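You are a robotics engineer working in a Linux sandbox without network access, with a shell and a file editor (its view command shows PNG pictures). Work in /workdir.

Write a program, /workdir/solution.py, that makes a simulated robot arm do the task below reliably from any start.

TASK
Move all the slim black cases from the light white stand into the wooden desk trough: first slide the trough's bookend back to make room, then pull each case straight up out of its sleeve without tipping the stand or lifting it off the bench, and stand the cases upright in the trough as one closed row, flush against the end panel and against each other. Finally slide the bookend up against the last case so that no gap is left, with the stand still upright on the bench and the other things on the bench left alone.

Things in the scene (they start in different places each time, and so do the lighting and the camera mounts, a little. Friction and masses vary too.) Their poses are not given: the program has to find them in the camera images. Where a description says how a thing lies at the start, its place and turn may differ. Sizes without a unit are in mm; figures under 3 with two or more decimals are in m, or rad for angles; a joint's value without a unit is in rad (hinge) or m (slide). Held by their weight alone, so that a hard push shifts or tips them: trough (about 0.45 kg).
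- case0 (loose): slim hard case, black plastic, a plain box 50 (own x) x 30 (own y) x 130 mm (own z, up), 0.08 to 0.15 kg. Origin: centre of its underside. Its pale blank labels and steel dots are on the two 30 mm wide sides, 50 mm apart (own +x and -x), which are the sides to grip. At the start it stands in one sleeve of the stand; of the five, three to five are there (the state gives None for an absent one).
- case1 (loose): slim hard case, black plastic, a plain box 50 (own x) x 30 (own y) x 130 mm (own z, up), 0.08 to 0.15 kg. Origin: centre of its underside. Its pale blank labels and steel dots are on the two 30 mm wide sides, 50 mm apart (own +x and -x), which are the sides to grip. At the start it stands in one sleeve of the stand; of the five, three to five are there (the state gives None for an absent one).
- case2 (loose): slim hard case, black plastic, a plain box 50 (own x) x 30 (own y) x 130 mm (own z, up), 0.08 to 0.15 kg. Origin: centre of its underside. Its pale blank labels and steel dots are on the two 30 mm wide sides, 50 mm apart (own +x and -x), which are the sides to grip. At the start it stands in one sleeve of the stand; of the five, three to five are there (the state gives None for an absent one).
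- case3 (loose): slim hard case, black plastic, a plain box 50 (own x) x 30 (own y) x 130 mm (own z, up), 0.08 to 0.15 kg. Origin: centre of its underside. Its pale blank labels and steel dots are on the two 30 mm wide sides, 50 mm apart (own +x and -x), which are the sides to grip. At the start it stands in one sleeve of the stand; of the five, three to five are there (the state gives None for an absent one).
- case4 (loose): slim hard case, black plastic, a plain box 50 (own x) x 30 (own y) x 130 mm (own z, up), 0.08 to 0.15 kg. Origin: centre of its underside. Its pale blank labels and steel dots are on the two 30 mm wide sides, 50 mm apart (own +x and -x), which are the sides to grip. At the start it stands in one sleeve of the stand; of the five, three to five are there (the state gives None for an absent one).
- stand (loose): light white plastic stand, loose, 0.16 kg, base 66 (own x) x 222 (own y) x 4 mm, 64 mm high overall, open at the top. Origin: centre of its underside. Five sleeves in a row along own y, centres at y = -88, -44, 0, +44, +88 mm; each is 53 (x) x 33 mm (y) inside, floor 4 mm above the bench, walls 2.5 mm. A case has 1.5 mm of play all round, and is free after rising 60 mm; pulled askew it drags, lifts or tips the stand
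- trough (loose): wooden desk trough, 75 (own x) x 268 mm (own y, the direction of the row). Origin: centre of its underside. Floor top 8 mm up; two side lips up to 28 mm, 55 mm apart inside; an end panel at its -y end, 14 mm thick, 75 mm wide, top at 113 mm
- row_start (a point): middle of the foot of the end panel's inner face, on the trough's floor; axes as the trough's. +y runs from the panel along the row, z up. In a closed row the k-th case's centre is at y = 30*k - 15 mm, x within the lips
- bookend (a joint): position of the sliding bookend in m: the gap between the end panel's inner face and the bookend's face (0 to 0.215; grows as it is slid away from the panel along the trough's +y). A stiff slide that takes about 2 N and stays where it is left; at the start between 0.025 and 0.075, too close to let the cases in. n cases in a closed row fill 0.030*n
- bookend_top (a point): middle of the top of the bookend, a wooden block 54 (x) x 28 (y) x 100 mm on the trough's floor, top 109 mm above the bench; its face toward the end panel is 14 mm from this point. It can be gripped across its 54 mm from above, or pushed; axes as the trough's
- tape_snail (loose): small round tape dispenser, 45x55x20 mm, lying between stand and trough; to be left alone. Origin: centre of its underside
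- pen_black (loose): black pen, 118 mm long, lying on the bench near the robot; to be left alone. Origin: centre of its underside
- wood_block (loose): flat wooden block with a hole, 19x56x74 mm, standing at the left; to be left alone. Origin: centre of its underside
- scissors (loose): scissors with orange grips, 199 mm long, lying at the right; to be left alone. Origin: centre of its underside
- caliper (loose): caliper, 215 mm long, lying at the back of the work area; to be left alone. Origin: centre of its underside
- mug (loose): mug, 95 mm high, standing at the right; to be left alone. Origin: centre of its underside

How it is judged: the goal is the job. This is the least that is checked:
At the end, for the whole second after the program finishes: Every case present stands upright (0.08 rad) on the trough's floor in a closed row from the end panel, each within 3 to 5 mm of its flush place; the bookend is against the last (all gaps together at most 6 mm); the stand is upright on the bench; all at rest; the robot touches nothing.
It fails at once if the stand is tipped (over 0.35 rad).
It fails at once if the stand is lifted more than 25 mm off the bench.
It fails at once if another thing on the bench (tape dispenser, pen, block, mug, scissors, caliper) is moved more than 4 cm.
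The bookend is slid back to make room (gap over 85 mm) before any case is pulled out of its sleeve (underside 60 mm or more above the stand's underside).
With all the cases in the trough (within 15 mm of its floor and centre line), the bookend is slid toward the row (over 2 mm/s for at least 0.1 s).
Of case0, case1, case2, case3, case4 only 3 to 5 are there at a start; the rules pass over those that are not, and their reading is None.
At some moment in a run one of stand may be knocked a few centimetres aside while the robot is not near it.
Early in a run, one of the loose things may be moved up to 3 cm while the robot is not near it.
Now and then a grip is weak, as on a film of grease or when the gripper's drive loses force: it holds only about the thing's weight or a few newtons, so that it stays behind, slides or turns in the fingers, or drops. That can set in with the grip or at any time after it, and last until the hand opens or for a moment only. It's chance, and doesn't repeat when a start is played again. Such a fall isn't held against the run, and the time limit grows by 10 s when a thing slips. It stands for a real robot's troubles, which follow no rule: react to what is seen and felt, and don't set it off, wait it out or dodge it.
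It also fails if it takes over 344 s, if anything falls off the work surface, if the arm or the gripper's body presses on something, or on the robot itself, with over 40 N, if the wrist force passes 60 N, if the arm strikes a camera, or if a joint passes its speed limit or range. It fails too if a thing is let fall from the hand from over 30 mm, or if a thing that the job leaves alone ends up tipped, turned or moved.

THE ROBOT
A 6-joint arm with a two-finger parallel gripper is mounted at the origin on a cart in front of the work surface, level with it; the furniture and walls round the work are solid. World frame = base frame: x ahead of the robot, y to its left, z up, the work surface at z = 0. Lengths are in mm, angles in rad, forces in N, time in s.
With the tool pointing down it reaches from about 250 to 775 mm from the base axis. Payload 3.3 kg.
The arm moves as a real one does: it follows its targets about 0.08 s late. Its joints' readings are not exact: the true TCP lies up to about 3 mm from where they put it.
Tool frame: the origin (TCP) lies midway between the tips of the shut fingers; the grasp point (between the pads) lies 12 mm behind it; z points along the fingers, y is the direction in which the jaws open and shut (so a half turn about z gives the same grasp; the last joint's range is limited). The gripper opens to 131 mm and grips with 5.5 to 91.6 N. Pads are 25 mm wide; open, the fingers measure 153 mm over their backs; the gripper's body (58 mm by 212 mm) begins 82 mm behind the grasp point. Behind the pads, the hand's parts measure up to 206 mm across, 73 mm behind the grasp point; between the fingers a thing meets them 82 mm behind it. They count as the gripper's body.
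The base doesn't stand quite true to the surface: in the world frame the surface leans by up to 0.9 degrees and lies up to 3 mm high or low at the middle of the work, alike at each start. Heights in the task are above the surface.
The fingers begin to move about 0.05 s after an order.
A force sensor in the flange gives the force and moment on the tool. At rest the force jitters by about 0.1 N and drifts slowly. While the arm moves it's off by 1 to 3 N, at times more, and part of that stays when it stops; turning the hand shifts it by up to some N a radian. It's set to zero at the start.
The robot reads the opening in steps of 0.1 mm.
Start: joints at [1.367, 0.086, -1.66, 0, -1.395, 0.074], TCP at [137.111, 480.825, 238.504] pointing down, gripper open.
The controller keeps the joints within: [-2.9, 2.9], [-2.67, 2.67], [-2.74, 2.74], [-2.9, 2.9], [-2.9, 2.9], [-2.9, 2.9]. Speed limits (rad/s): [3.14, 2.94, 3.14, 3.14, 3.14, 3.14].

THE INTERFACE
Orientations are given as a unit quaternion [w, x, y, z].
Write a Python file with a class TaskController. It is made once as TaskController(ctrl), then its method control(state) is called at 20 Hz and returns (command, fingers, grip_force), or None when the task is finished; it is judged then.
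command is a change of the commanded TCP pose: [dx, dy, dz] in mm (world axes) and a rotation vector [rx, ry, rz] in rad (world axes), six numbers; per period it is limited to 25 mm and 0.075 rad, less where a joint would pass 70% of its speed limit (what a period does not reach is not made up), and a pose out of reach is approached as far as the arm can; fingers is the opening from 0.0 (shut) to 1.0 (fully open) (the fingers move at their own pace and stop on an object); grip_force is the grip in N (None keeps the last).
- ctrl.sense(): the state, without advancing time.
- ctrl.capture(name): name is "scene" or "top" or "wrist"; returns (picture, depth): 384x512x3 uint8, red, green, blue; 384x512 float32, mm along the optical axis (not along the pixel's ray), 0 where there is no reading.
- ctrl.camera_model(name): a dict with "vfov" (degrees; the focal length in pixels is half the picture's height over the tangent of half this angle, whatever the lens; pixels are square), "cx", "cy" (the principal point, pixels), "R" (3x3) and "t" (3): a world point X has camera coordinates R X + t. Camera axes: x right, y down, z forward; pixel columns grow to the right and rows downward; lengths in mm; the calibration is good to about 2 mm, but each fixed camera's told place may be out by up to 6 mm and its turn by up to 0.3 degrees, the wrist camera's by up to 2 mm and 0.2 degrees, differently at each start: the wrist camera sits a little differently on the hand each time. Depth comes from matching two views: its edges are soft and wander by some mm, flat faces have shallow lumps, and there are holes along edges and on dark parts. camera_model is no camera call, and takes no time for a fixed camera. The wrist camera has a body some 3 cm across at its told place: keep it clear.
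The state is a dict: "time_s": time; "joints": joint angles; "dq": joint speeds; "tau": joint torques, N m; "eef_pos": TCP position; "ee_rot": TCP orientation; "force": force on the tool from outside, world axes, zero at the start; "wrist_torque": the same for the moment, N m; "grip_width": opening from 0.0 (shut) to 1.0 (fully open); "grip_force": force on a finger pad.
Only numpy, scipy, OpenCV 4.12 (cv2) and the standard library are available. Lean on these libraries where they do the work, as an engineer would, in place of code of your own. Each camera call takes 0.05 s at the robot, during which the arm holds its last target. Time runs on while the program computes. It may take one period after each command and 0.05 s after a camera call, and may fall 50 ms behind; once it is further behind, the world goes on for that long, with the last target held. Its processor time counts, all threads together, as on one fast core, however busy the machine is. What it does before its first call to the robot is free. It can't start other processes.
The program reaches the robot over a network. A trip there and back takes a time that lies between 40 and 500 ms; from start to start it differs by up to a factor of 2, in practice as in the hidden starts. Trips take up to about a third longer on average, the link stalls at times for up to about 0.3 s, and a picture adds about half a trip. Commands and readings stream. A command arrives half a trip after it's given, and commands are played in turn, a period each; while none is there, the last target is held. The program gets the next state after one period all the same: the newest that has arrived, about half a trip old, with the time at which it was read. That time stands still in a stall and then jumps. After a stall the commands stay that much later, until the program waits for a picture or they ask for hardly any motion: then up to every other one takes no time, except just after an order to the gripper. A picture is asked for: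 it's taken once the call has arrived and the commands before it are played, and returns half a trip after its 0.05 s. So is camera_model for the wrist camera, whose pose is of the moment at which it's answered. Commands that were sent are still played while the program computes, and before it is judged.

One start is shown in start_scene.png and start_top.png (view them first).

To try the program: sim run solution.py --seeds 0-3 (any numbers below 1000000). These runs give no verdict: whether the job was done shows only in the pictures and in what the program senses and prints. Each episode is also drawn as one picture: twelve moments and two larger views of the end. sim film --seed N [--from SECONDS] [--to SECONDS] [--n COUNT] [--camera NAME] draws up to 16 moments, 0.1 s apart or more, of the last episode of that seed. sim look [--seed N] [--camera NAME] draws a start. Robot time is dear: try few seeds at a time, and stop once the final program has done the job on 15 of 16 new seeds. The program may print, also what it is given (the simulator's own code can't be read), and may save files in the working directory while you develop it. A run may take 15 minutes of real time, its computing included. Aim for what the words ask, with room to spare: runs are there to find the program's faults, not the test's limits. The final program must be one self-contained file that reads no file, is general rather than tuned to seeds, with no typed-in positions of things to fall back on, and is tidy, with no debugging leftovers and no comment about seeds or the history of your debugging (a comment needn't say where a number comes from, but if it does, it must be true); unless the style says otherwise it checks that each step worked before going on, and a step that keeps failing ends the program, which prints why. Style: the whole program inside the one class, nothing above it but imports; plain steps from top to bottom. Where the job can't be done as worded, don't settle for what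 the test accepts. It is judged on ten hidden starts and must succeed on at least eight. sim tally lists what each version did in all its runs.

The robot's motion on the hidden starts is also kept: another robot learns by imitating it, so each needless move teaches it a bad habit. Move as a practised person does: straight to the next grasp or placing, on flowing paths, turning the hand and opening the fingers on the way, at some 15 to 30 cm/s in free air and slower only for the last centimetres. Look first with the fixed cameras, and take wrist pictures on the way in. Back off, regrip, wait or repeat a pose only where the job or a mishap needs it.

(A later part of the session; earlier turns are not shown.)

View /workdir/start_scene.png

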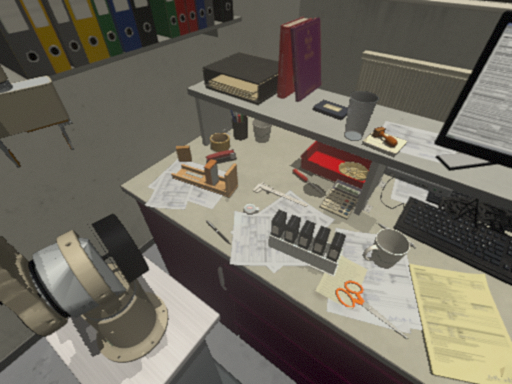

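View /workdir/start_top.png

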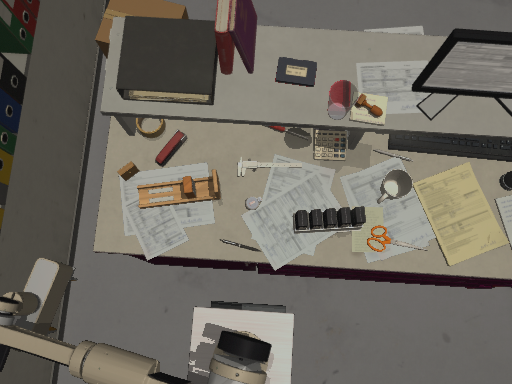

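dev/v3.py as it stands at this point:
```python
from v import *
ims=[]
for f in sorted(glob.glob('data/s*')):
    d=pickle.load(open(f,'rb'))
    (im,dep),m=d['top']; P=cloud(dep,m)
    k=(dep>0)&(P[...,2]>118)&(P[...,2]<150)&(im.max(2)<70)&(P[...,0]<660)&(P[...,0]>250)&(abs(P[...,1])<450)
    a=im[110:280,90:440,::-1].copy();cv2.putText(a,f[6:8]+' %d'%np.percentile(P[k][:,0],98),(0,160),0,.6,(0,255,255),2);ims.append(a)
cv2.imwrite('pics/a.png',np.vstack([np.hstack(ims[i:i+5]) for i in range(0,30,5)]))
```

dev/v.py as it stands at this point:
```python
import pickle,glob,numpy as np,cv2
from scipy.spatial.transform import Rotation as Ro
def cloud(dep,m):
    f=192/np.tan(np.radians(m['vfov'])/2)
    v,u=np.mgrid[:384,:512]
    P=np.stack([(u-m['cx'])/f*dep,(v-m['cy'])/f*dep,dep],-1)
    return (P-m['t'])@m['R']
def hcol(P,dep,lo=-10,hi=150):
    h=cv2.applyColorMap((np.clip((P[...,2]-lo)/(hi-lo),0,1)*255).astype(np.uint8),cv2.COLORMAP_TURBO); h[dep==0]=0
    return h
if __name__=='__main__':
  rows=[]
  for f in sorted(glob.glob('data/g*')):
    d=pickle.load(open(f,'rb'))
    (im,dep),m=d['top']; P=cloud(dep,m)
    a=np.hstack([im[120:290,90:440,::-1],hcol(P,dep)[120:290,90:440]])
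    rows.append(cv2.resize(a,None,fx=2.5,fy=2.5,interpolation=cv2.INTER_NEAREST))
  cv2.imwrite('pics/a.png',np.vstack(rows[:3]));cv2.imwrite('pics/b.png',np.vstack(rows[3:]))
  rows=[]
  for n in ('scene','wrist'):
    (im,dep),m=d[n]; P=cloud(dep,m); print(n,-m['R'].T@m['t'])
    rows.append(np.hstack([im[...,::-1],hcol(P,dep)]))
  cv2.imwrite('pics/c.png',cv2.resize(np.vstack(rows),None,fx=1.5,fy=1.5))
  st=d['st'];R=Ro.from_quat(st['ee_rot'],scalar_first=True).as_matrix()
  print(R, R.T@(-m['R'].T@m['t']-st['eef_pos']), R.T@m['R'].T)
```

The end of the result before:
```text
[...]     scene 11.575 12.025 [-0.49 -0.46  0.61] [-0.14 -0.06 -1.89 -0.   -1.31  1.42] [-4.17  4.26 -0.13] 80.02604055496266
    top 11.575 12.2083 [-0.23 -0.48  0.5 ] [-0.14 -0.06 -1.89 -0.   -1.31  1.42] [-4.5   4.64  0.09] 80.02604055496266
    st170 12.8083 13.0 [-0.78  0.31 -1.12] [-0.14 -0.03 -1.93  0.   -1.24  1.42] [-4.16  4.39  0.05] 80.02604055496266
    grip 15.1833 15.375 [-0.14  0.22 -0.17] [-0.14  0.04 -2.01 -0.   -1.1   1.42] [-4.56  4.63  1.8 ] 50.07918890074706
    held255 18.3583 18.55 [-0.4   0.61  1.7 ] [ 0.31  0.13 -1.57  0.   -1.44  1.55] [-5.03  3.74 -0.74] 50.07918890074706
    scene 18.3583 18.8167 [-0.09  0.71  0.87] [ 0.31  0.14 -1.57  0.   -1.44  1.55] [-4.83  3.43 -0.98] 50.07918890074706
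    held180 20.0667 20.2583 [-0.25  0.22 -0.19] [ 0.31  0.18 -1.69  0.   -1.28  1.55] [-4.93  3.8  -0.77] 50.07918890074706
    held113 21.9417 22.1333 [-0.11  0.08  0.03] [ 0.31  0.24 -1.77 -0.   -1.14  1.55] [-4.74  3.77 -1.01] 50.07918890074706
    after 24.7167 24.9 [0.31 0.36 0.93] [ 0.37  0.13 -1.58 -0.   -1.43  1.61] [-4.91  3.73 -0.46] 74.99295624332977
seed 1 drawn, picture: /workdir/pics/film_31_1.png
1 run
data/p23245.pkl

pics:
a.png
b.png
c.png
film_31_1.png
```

```bash
cd /workdir; cat > dev/v4.py <<'E'
from v import *
import sys
pics,log=pickle.load(open(glob.glob('data/p*')[0],'rb'))
A=[];S=[]
for tag,(im,dep),m,st,q in pics:
    if tag=='top':continue
    if tag=='scene': S.append(cv2.resize(im[0:300,100:450,::-1],None,fx=1.8,fy=1.8,interpolation=cv2.INTER_CUBIC));continue
    a=np.hstack([im[...,::-1],hcol(cloud(dep,m),dep,-10,150 if 'held2' not in tag else 290)]);cv2.putText(a,tag,(5,375),0,.7,(0,255,255),2);A.append(a)
A.append(A[0]*0)
cv2.imwrite('pics/a.png',np.vstack([np.hstack(A[i:i+2]) for i in (0,2,4)]))
cv2.imwrite('pics/b.png',np.vstack([np.hstack(A[i:i+2]) for i in (6,8)]))
cv2.imwrite('pics/c.png',np.hstack(S))
for st,q,w in log[::2]: print('%.2f'%st['time_s'],q[:3].round(1),(st['eef_pos']-q[:3]).round(1),st['force'].round(1),w,round(st['grip_width']*131,1),round(st['grip_force'],1))
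E
python3 dev/v4.py
```

View /workdir/pics/a.png

View /workdir/pics/b.png

View /workdir/pics/c.png

```text
0.00 [137.  480.6 238.1] [ 0.  0. -0.] [0. 0. 0.] 80 131.0 0.0
0.24 [137.3 480.3 238.1] [-0.3  0.3  0. ] [0.  0.1 0.1] 80 131.0 0.0
0.34 [141.8 476.1 237.8] [-4.8  4.5  0.3] [ 0.2 -0.2  0.2] 80 123.1 0.0
0.44 [154.1 464.7 237.2] [-17.   15.9   0.9] [-0.6 -0.  -0.5] 80 101.9 0.0
0.54 [170.5 449.3 236.4] [-30.2  29.6   3. ] [-1.1  2.5  0.9] 80 83.7 0.0
0.64 [187.3 433.6 235.6] [-36.1  34.9   3.7] [-1.6  0.7 -0.9] 80 80.4 0.0
0.74 [204.  417.9 234.7] [-36.8  35.1   3.7] [-0.9  1.  -1.7] 80 80.0 0.0
0.84 [220.8 402.3 233.9] [-36.4  34.7   4. ] [-1.6 -0.2  0.5] 80 80.0 0.0
0.94 [237.5 386.6 233. ] [-36.2  34.7   4.2] [-2.   0.6 -0.2] 80 80.0 0.0
1.04 [254.3 370.9 232.2] [-36.1  34.7   4.2] [-2.4 -0.8  1.7] 80 80.0 0.0
1.14 [271.  355.3 231.3] [-36.   34.7   4.2] [-3.8 -0.2 -1.6] 80 80.0 0.0
1.24 [287.7 339.6 230.5] [-35.9  34.8   4.2] [-2.9 -0.4 -0.4] 80 80.0 0.0
1.34 [304.5 323.9 229.7] [-35.9  34.8   4.2] [-2.  -0.1  1. ] 80 80.0 0.0
1.44 [321.2 308.3 228.8] [-35.8  34.8   4.3] [-0.8  0.8 -1.2] 80 80.0 0.0
1.54 [338.  292.6 228. ] [-35.7  34.8   4.3] [-3.7  0.4  0.4] 80 80.0 0.0
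1.64 [354.7 276.9 227.1] [-35.7  34.8   4.9] [-5.1  2.7 -1. ] 80 80.0 0.0
1.74 [371.5 261.3 226.3] [-36.3  34.1   5.3] [-5.4  1.  -0.6] 80 80.0 0.0
1.84 [388.2 245.6 225.5] [-37.3  33.1   4.3] [-4.3  1.4  2.2] 80 80.0 0.0
1.94 [405.  229.9 224.6] [-37.4  33.2   4.2] [-2.6  2.9 -0.7] 80 80.0 0.0
2.04 [421.7 214.2 223.8] [-37.4  33.3   4.3] [-5.7  1.9  0.4] 80 80.0 0.0
2.14 [438.5 198.6 222.9] [-37.4  33.4   4.3] [-4.8  4.2 -0.6] 80 80.0 0.0
2.24 [455.2 182.9 222.1] [-37.4  33.5   4.4] [-3.   3.4 -0.9] 80 80.0 0.0
2.34 [472.  167.2 221.3] [-37.4  33.6   4.4] [-5.2  3.6  0.5] 80 80.0 0.0
2.44 [487.  153.1 220.5] [-35.7  32.2   4.4] [-6.   2.2  0.1] 80 80.0 0.0
2.54 [495.4 145.3 220.1] [-27.3  24.5   4. ] [-5.4  4.   0.2] 80 80.0 0.0
2.64 [497.1 143.7 220. ] [-13.4  11.8   3.2] [-3.4  3.2  0.7] 80 80.0 0.0
2.74 [497.1 143.7 220. ] [-3.3  2.7  2.3] [-4.2  2.1  1.1] 80 80.0 0.0
3.29 [497.1 143.7 219.6] [-0.4  0.3  0.8] [-4.7  4.2 -0.2] 80 80.0 0.0
3.39 [497.1 143.7 214.3] [-0.3  0.3  6. ] [-5.1  3.8  0. ] 80 80.0 0.0
3.49 [497.1 143.7 199.6] [ 0.2  0.5 20.6] [-5.2  3.6 -0.1] 80 80.0 0.0
3.59 [497.1 143.7 180.4] [ 2.9  1.5 37.4] [-4.5  4.   1. ] 80 80.0 0.0
3.69 [497.1 143.7 165.7] [ 3.1  1.6 39.4] [-5.6  3.2  0.4] 80 80.0 0.0
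3.79 [497.1 143.7 160.4] [ 1.8  1.1 24.6] [-3.9  3.9 -0.1] 80 80.0 0.0
3.89 [497.1 143.7 160. ] [0.4 0.6 7.8] [-5.3  3.4 -1.3] 80 80.0 0.0
4.26 [497.1 143.7 160. ] [ 0.1  0.5 -0.2] [-5.   3.7 -0.2] 80 80.0 0.0
4.36 [497.1 143.7 159. ] [0.1 0.5 0.8] [-5.   4.  -0.2] 80 80.0 0.0
4.46 [497.1 143.7 154.2] [0.1 0.5 5.5] [-5.1  3.7  0.1] 80 80.0 0.0
4.56 [497.1 143.7 145.6] [ 0.7  0.7 13.9] [-4.7  4.   0.5] 80 80.0 0.0
4.66 [497.1 143.7 136. ] [ 1.2  0.8 21. ] [-4.5  3.3  0.8] 80 80.0 0.0
4.76 [497.1 143.7 126.4] [ 1.2  0.7 23.3] [-4.3  3.1  1. ] 80 80.0 0.0
4.86 [497.1 143.7 116.8] [ 0.4  0.3 21.8] [-4.5  4.1  0.3] 80 80.0 0.0
4.96 [497.1 143.7 107.2] [-0.1  0.1 20.6] [-5.8  2.7 -0.1] 80 80.0 0.0
5.06 [497.1 143.7  97.8] [-0.1  0.1 20.2] [-5.8  3.8  0.3] 80 80.0 0.0
5.16 [497.1 143.7  90.8] [ 0.1  0.2 17.7] [-5.   2.9  0.6] 80 80.0 0.0
5.26 [497.1 143.7  88.2] [ 0.   0.1 10.8] [-4.9  4.5 -1.2] 80 80.0 0.0
5.36 [497.1 143.7  88. ] [-0.4  0.   3.2] [-4.8  3.  -0.4] 80 80.0 0.0
5.46 [497.1 143.7  88. ] [-0.5 -0.1 -0.1] [-4.9  3.4 -0.4] 0 80.0 0.0
5.56 [497.1 143.7  88. ] [-0.3  0.  -0.3] [-4.6  3.6  0.5] 0 79.6 0.0
5.66 [497.1 143.7  88. ] [-0.3  0.  -0.3] [-5.2  3.7  0.5] 0 63.8 0.0
5.76 [497.1 143.7  88. ] [-0.3  0.  -0.3] [-5.1  3.7  0.2] 0 53.9 20.0
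5.86 [497.1 143.7  88. ] [-0.3  0.  -0.3] [-5.   3.5  0.1] 0 53.9 20.0
5.96 [497.1 143.7  88. ] [-0.3  0.  -0.3] [-5.   3.6  0.4] 0 53.9 20.0
6.06 [497.1 143.7  88. ] [-0.3  0.  -0.3] [-5.1  3.4  0.1] 0 53.9 20.0
6.16 [497.1 143.7  88. ] [-0.3  0.  -0.3] [-4.8  3.5  0.3] 0 53.9 20.0
6.26 [497.1 143.7  88. ] [-0.3  0.  -0.3] [-5.2  3.7  0.1] 0 53.9 20.0
6.36 [497.1 143.7  88. ] [-0.3  0.  -0.3] [-4.9  3.6  0.3] 0 53.9 20.0
6.72 [497.1 143.7  88. ] [-0.3  0.  -0.3] [-5.   3.4  0.6] 0 53.9 20.0
6.83 [496.8 144.5  88. ] [-0.1 -0.7 -0.3] [-5.1  3.6  0.6] 0 53.9 20.0
6.92 [495.7 148.3  88. ] [ 1.1 -4.5 -0.2] [-4.9  3.7 -3.9] 0 53.9 20.0
7.03 [493.6 155.1  88. ] [  3.2 -11.3  -0.1] [-5.1  3.6 -3.8] 0 53.9 20.0
7.12 [491.3 162.7  88. ] [  5.  -16.7   0.1] [-4.8  3.  -3.3] 0 53.9 20.0
7.22 [489.  170.2  88. ] [  5.3 -17.5   0.2] [-4.7  2.5 -5.1] 0 53.9 20.0
7.33 [486.6 177.8  88. ] [  4.9 -16.6   0.2] [-5.2  2.8 -4.1] 0 53.9 20.0
7.42 [484.3 185.3  88. ] [  4.5 -16.1   0.2] [-5.   3.4 -4.4] 0 53.9 20.0
7.53 [482.  192.9  88. ] [  4.1 -15.9   0.2] [-5.3  3.1 -4.6] 0 53.9 20.0
7.62 [479.7 200.5  88. ] [  4.2 -15.8   0.6] [-5.3  3.3 -4.9] 0 53.9 20.0
7.72 [477.4 208.   88. ] [  5.1 -15.4   1.8] [-4.3  3.1 -3.8] 0 53.9 20.0
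7.83 [475.1 215.6  88. ] [  5.7 -15.1   2.1] [-5.3  4.4 -3.2] 0 53.9 20.0
7.92 [472.7 223.2  88. ] [  5.7 -15.1   1.4] [-5.1  2.8 -3.9] 0 53.9 20.0
8.03 [470.4 230.7  88. ] [  5.6 -15.1   0.8] [-5.1  4.4 -4.3] 0 53.9 20.0
8.12 [468.1 238.3  88. ] [  5.8 -15.    0.6] [-3.8  3.5 -4.6] 0 53.9 20.0
8.22 [465.8 245.9  88. ] [  5.4 -15.2   0.5] [-5.1  3.7 -4.8] 0 53.9 20.0
8.32 [463.7 252.7  88. ] [  5.  -14.6   0.5] [-5.1  3.8 -4.5] 0 53.9 20.0
8.43 [462.5 256.4  88. ] [  3.7 -10.9   0.5] [-4.7  3.3 -4.4] 0 53.9 20.0
8.53 [462.3 257.2  88. ] [ 1.8 -4.7  0.4] [-5.1  4.1 -4.9] 0 53.9 20.0
8.62 [462.3 257.2  88. ] [ 0.4 -0.4  0.4] [-4.7  4.5 -4.4] 80 53.9 20.0
8.72 [462.3 257.2  88. ] [-0.   0.6  0.4] [-4.8  3.6 -4.6] 80 53.9 20.0
8.82 [462.3 257.2  88. ] [0.1 0.6 0.5] [-4.9  3.1 -0. ] 80 60.3 0.0
8.93 [462.3 257.2  88. ] [0.2 0.7 0.6] [-5.2  3.5  0.1] 80 76.5 0.0
9.03 [462.3 257.2  88. ] [0.2 0.7 0.6] [-4.8  3.5  0. ] 80 79.5 0.0
9.12 [462.3 257.2  88. ] [0.2 0.7 0.6] [-5.2  3.6  0. ] 80 79.9 0.0
9.22 [462.3 257.2  88. ] [0.2 0.7 0.6] [-4.8  3.5  0.1] 80 80.0 0.0
9.32 [462.3 257.2  88.3] [0.2 0.7 0.2] [-5.1  3.5  0.2] 80 80.0 0.0
9.43 [462.3 257.2  93.4] [ 0.2  0.7 -4.8] [-5.1  3.6  0. ] 80 80.0 0.0
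9.53 [462.3 257.2 107. ] [ -0.1   0.5 -18.4] [-5.   3.6 -0. ] 80 80.0 0.0
9.62 [462.3 257.2 125.3] [ -1.9  -0.6 -35.2] [-4.9  3.1 -1.2] 80 80.0 0.0
9.72 [462.3 257.2 144. ] [ -2.4  -0.9 -42.3] [-4.4  2.7 -1.9] 80 80.0 0.0
9.82 [462.3 257.2 162.7] [ -1.1  -0.2 -41.3] [-3.8  4.1  0.6] 80 80.0 0.0
9.93 [462.3 256.7 181. ] [ -0.3   0.7 -39.6] [-5.1  3.7 -0.5] 80 80.0 0.0
10.03 [461.5 249.4 194.6] [  0.5   8.  -34.4] [-4.4  3.5 -0.3] 80 80.0 0.0
10.12 [459.4 229.6 199.7] [  2.4  27.7 -21.2] [-4.2  4.2  1. ] 80 80.0 0.0
10.22 [456.6 203.  200. ] [ 5.2 49.5 -6.7] [-4.5  5.4  0.9] 80 80.0 0.0
10.32 [453.8 175.8 200. ] [ 8.5 59.9  2. ] [-2.9  4.1  2. ] 80 80.0 0.0
10.43 [451.  148.7 200. ] [ 7.8 59.9  2.9] [-4.8  3.8  0.8] 80 80.0 0.0
10.53 [448.1 121.6 200. ] [ 6.3 58.4  2.4] [-4.9  2.4 -0.3] 80 80.0 0.0
10.62 [445.3  94.5 200. ] [ 5.8 58.   2.5] [-2.9  3.5 -1.9] 80 80.0 0.0
10.72 [442.5  67.4 200. ] [ 5.7 57.9  2.6] [-5.2  4.2 -0.7] 80 80.0 0.0
10.82 [439.6  40.3 200. ] [ 5.6 57.9  2.6] [-5.9  6.1  0.6] 80 80.0 0.0
10.93 [436.8  13.1 200. ] [ 5.7 57.9  2.6] [-3.9  4.3  0.4] 80 80.0 0.0
11.03 [433.9 -14.  200. ] [ 5.9 58.   2.6] [-6.1  3.7  0.4] 80 80.0 0.0
11.12 [431.1 -41.1 200. ] [ 6.  58.   2.7] [-4.4  4.8 -0.4] 80 80.0 0.0
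11.22 [428.3 -67.7 200. ] [ 6.1 57.5  2.7] [-4.6  5.8  0.2] 80 80.0 0.0
11.32 [426.3 -87.6 200. ] [ 5.4 50.3  2.7] [-4.9  6.5 -0.1] 80 80.0 0.0
11.43 [425.5 -94.8 200. ] [ 3.  30.9  2.7] [-4.1  4.  -1.5] 80 80.0 0.0
11.53 [425.4 -95.3 200. ] [-0.7 10.3  2.6] [-4.5  1.8 -0.6] 80 80.0 0.0
12.26 [425.4 -95.3 200. ] [-0.2 -0.5  0.5] [-4.4  4.7  0.2] 80 80.0 0.0
12.36 [425.4 -95.3 198. ] [-0.1 -0.5  2.5] [-4.3  4.7  0.1] 80 80.0 0.0
12.46 [425.4 -95.3 188.4] [-0.1 -0.5 12.1] [-4.7  4.4  0.2] 80 80.0 0.0
12.56 [425.4 -95.3 175.7] [ 1.4 -0.5 24.3] [-4.5  4.6  1. ] 80 80.0 0.0
12.66 [425.4 -95.3 170.4] [ 3.9 -0.7 23.5] [-4.   4.3  2.7] 80 80.0 0.0
12.76 [425.4 -95.3 170. ] [ 1.8 -0.2  9.2] [-5.2  4.1  0.8] 80 80.0 0.0
13.13 [425.4 -95.3 170. ] [-0.8  0.3 -1.1] [-4.3  4.4  0.4] 80 80.0 0.0
13.23 [425.4 -95.3 169.1] [-0.8  0.3 -0.2] [-4.3  4.5  0.2] 80 80.0 0.0
13.33 [425.4 -95.3 164.3] [-0.8  0.3  4.6] [-4.3  4.6  0.3] 80 80.0 0.0
13.43 [425.4 -95.3 155.7] [-0.1  0.2 13.2] [-4.7  4.7  0.2] 80 80.0 0.0
13.53 [425.4 -95.3 146.2] [ 2.4 -0.1 21.8] [-4.2  4.6  1.2] 80 80.0 0.0
13.63 [425.4 -95.3 136.6] [ 2.6 -0.1 24.1] [-4.   4.1  0.6] 80 80.0 0.0
13.73 [425.4 -95.3 127.1] [ 1.   0.1 22.2] [-4.3  4.7 -0.1] 80 80.0 0.0
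13.83 [425.4 -95.3 117.7] [ 0.2  0.2 20.6] [-3.6  4.2 -0.8] 80 80.0 0.0
13.93 [425.4 -95.3 110.7] [ 0.1  0.2 17.7] [-4.5  4.8  0.2] 80 80.0 0.0
14.03 [425.4 -95.3 108.2] [ 0.1  0.2 10.8] [-4.3  4.4 -0. ] 80 80.0 0.0
14.13 [425.4 -95.3 108. ] [-0.3  0.3  3.3] [-4.3  4.6 -0.5] 80 80.0 0.0
14.23 [425.4 -95.3 108. ] [-0.6  0.3 -0. ] [-4.3  4.6  0. ] 0 80.0 0.0
14.33 [425.4 -95.3 108. ] [-0.3  0.3 -0.2] [-4.3  4.3  0.3] 0 79.6 0.0
14.43 [425.4 -95.3 108. ] [-0.3  0.3 -0.2] [-4.4  4.6 -0. ] 0 63.8 0.0
14.53 [425.4 -95.3 108. ] [-0.1  0.2 -0.1] [-5.3  4.7  1.8] 0 50.1 19.8
14.63 [425.4 -95.3 108. ] [-0.1  0.2 -0.1] [-4.3  4.4  1.7] 0 50.1 19.8
14.73 [425.4 -95.3 108. ] [-0.1  0.2 -0.1] [-4.6  5.   1.8] 0 50.1 19.8
14.83 [425.4 -95.3 108. ] [-0.1  0.2 -0.2] [-4.5  4.8  1.9] 0 50.1 19.8
14.93 [425.4 -95.3 108. ] [-0.1  0.2 -0.1] [-4.6  4.9  1.9] 0 50.1 19.8
15.03 [425.4 -95.3 108. ] [-0.1  0.2 -0.2] [-4.5  4.7  2. ] 0 50.1 19.8
15.13 [425.4 -95.3 108. ] [-0.1  0.2 -0.1] [-4.4  4.8  1.9] 0 50.1 19.8
15.51 [425.4 -95.3 108. ] [-0.1  0.2 -0.2] [-4.6  4.9  1.9] 0 50.1 19.8
15.61 [425.4 -95.3 108.8] [-0.1  0.2 -0.9] [-4.4  4.9  1.9] 0 50.1 19.8
15.71 [425.4 -95.3 112.5] [-0.1  0.3 -4.6] [-4.7  4.8 -0.9] 0 50.1 19.9
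15.81 [425.4 -95.3 119.4] [  0.1   0.3 -11. ] [-4.3  5.  -1.3] 0 50.1 19.9
15.91 [425.4 -95.3 126.9] [ -0.9   0.5 -16.3] [-4.   4.9 -2.5] 0 50.1 19.9
16.01 [425.4 -95.3 134.5] [ -1.    0.5 -16.9] [-4.3  3.7 -1.3] 0 50.1 19.9
16.11 [425.4 -95.3 142.1] [ -0.    0.4 -15.7] [-5.1  3.5 -1.6] 0 50.1 19.9
16.21 [425.4 -95.3 149.7] [  0.3   0.3 -15.2] [-4.8  4.7 -1.5] 0 50.1 19.9
16.31 [425.4 -95.3 157.3] [  0.2   0.4 -15.3] [-4.1  5.3 -1.3] 0 50.1 19.9
16.41 [425.4 -95.3 164.8] [  0.1   0.4 -15.4] [-4.2  4.6 -1.4] 0 50.1 19.9
16.51 [425.4 -95.3 172.6] [  0.1   0.4 -15.6] [-5.1  4.  -1.8] 0 50.1 19.9
16.61 [425.4 -95.3 183.3] [  0.1   0.4 -18.7] [-4.1  4.3 -1.4] 0 50.1 19.9
16.71 [425.4 -95.3 199.2] [  0.    0.4 -26.9] [-4.4  4.6 -1.7] 0 50.1 19.9
16.81 [425.4 -95.3 218. ] [ -0.4   0.4 -35.8] [-4.7  5.  -2.3] 0 50.1 19.9
16.91 [425.4 -95.3 237. ] [ -0.6   0.5 -39.8] [-3.7  4.1 -2.2] 0 50.1 19.9
17.01 [425.6 -94.9 255.7] [ -0.4  -0.1 -39.5] [-3.9  4.3 -0.8] 0 50.1 19.9
17.11 [428.2 -88.  269.6] [ -2.7  -7.  -33.9] [-4.4  4.8 -1.2] 0 50.1 19.9
17.21 [435.3 -69.2 274.7] [ -9.5 -25.5 -20.1] [-5.2  4.7 -1.8] 0 50.1 19.9
17.31 [444.8 -44.1 275. ] [-16.4 -45.4  -5.1] [-4.2  2.1 -1.3] 0 50.1 19.9
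17.41 [454.4 -18.4 275. ] [-19.4 -54.4   3.5] [-5.6  2.  -0.4] 0 50.1 19.9
17.51 [464.1   7.2 275. ] [-20.2 -55.3   4.9] [-4.2  3.7 -1.7] 0 50.1 19.9
17.61 [473.7  32.9 275. ] [-20.8 -54.7   4.1] [-6.5  4.3 -1. ] 0 50.1 19.9
17.71 [483.4  58.5 275. ] [-21.1 -54.5   3.9] [-3.4  5.8 -1.8] 0 50.1 19.9
17.81 [493.   84.1 275. ] [-21.1 -54.5   4. ] [-4.7  3.7 -1.6] 0 50.1 19.9
17.91 [501.7 107.2 273.7] [-19.9 -51.9   5.4] [-4.5  4.3 -1.7] 0 50.1 19.9
18.01 [506.6 120.  267.3] [-14.6 -39.1  11.9] [-4.9  4.1 -1.5] 0 50.1 19.9
18.11 [507.5 122.6 258.8] [ -6.7 -18.   19.4] [-3.   5.5 -0.1] 0 50.1 19.9
18.21 [507.5 122.6 255.2] [-2.3 -3.3 17. ] [-4.2  5.8  0. ] 0 50.1 19.9
18.31 [507.5 122.6 255. ] [1.  1.1 8.9] [-3.8  4.6 -1.6] 0 50.1 19.9
18.87 [507.5 122.6 255. ] [-0.1  0.7  0.7] [-4.6  3.3 -0.7] 0 50.1 19.9
18.97 [507.5 122.6 254.1] [-0.   0.7  1.5] [-4.7  3.3 -0.8] 0 50.1 19.9
19.07 [507.5 122.6 249.4] [-0.   0.7  6.2] [-4.7  3.3 -0.8] 0 50.1 19.9
19.17 [507.5 122.6 240.9] [ 0.4  0.9 14.2] [-5.1  2.9  0. ] 0 50.1 19.9
19.27 [507.5 122.6 231.6] [ 0.7  0.9 19.7] [-4.2  3.2 -0.4] 0 50.1 19.9
19.37 [507.5 122.6 222.2] [ 0.3  0.8 20.6] [-4.5  3.  -0.6] 0 50.1 19.9
19.47 [507.5 122.6 212.8] [-0.3  0.7 19.7] [-5.2  3.2 -0.8] 0 50.1 19.9
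19.57 [507.5 122.6 203.4] [-0.4  0.6 19.5] [-4.8  3.5 -1.1] 0 50.1 19.9
19.67 [507.5 122.6 194.1] [-0.2  0.7 19.7] [-6.1  3.5 -0.5] 0 50.1 19.9
19.77 [507.5 122.6 185.6] [-0.   0.5 18.9] [-4.2  2.9 -0.9] 0 50.1 19.9
19.87 [507.5 122.6 180.9] [-0.   0.4 14.3] [-4.5  3.4 -1. ] 0 50.1 19.9
19.97 [507.5 122.6 180. ] [-0.2  0.3  6.5] [-4.6  4.1 -1. ] 0 50.1 19.9
20.07 [507.5 122.6 180. ] [-0.5  0.1  0.9] [-5.8  3.4 -1.3] 0 50.1 19.9
20.44 [507.5 122.6 179.9] [-0.3  0.2 -0.1] [-4.7  3.8 -0.8] 0 50.1 19.9
20.54 [507.5 122.6 178.3] [-0.3  0.2  1.5] [-4.8  3.8 -0.9] 0 50.1 19.9
20.64 [507.5 122.6 174.1] [-0.3  0.2  5.7] [-5.1  3.8 -0.9] 0 50.1 19.9
20.74 [507.5 122.6 168.3] [ 0.7  0.5 11.4] [-5.1  3.7 -0.3] 0 50.1 19.9
20.84 [507.5 122.6 162.5] [ 1.3  0.5 14.4] [-4.6  3.3 -0. ] 0 50.1 19.9
20.94 [507.5 122.6 156.7] [ 0.7  0.3 13.8] [-4.9  3.7 -1. ] 0 50.1 19.9
21.04 [507.5 122.6 150.9] [ 0.1  0.2 12.8] [-5.1  3.4 -0.5] 0 50.1 19.9
21.14 [507.5 122.6 145. ] [ 0.   0.1 12.5] [-4.9  3.7 -1.6] 0 50.1 19.9
21.24 [507.5 122.6 139.2] [ 0.1  0.1 12.6] [-4.9  3.5 -1. ] 0 50.1 19.9
21.34 [507.5 122.6 133.4] [ 0.1  0.2 12.6] [-4.8  3.8 -0.8] 0 50.1 19.9
21.44 [507.5 122.6 127.6] [ 0.1  0.2 12.6] [-4.8  3.2 -0.7] 0 50.1 19.9
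21.54 [507.5 122.6 121.7] [ 0.1  0.2 12.6] [-4.8  3.9 -0.9] 0 50.1 19.9
21.64 [507.5 122.6 116.5] [ 0.1  0.2 12. ] [-4.5  3.8 -0.5] 0 50.1 19.9
21.74 [507.5 122.6 113.6] [0.1 0.1 9.1] [-5.   3.2 -0.4] 0 50.1 19.9
21.84 [507.5 122.6 113. ] [-0.   0.1  4.3] [-4.8  3.7 -0.5] 0 50.1 19.9
21.94 [507.5 122.6 113. ] [-0.3  0.   0.7] [-5.   3.4 -1.4] 75 50.1 19.9
22.32 [507.5 122.6 113. ] [-0.1  0.1  0. ] [-4.8  3.4 -1. ] 75 50.1 19.9
22.42 [507.5 122.6 113. ] [-0.1  0.1  0. ] [-5.   3.6 -0. ] 75 58.0 0.0
22.52 [507.5 122.6 113. ] [-0.1  0.1  0. ] [-4.9  3.4  0.1] 75 72.5 0.0
22.62 [507.5 122.6 113. ] [-0.1  0.1  0. ] [-4.8  3.7  0.2] 75 74.7 0.0
22.72 [507.5 122.6 113. ] [-0.1  0.1  0. ] [-5.1  3.6  0. ] 75 75.0 0.0
22.82 [507.5 122.6 113. ] [-0.1  0.1  0. ] [-4.9  3.5  0.2] 75 75.0 0.0
22.92 [507.5 122.6 113.2] [-0.1  0.1 -0.1] [-4.9  3.6  0.1] 75 75.0 0.0
23.02 [507.3 123.1 115.7] [ 0.1 -0.5 -2.7] [-4.8  3.7  0.1] 75 75.0 0.0
23.12 [506.9 124.6 122.6] [ 0.6 -1.9 -9.6] [-4.7  3.5  0.1] 75 75.0 0.0
23.22 [506.2 126.5 131.9] [  1.2  -3.8 -18.6] [-3.5  3.5 -0.6] 75 75.0 0.0
23.32 [505.5 128.5 141.3] [  0.1  -6.2 -23.1] [-5.5  3.2 -0.8] 75 75.0 0.0
23.42 [504.9 130.4 150.8] [  1.1  -6.1 -21.6] [-4.9  4.1 -0.1] 75 75.0 0.0
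23.52 [504.2 132.4 160.2] [  2.1  -5.1 -19.6] [-4.   3.4 -0.7] 75 75.0 0.0
23.62 [503.6 134.4 169.7] [  1.9  -4.5 -19.1] [-4.7  3.2  0.1] 75 75.0 0.0
23.72 [502.9 136.3 179.1] [  1.7  -4.2 -19.2] [-5.6  2.9 -0.6] 75 75.0 0.0
23.82 [502.3 138.3 188.6] [  1.5  -4.  -19.3] [-4.5  2.4 -0.2] 75 75.0 0.0
23.92 [501.6 140.2 198. ] [  1.5  -3.9 -19.3] [-5.1  2.9 -0.3] 75 75.0 0.0
24.02 [500.9 142.2 207.5] [  1.5  -3.9 -19.3] [-4.7  4.4 -0.8] 75 75.0 0.0
24.12 [500.3 144.2 216.9] [  1.5  -3.9 -19.3] [-4.7  3.8 -0.2] 75 75.0 0.0
24.22 [499.6 146.1 226.4] [  1.5  -3.9 -19.3] [-5.3  4.   0.1] 75 75.0 0.0
24.32 [499.  148.1 235.8] [  1.5  -3.9 -19.3] [-4.1  2.2 -0. ] 75 75.0 0.0
24.42 [498.4 149.9 244.3] [  1.4  -3.7 -18.3] [-4.6  3.3 -0.4] 75 75.0 0.0
24.52 [498.  150.8 249.1] [  1.1  -2.7 -13.6] [-3.7  3.8 -1.1] 75 75.0 0.0
24.62 [498. 151. 250.] [ 0.7 -1.1 -5.8] [-5.   3.9 -0.4] 75 75.0 0.0
```

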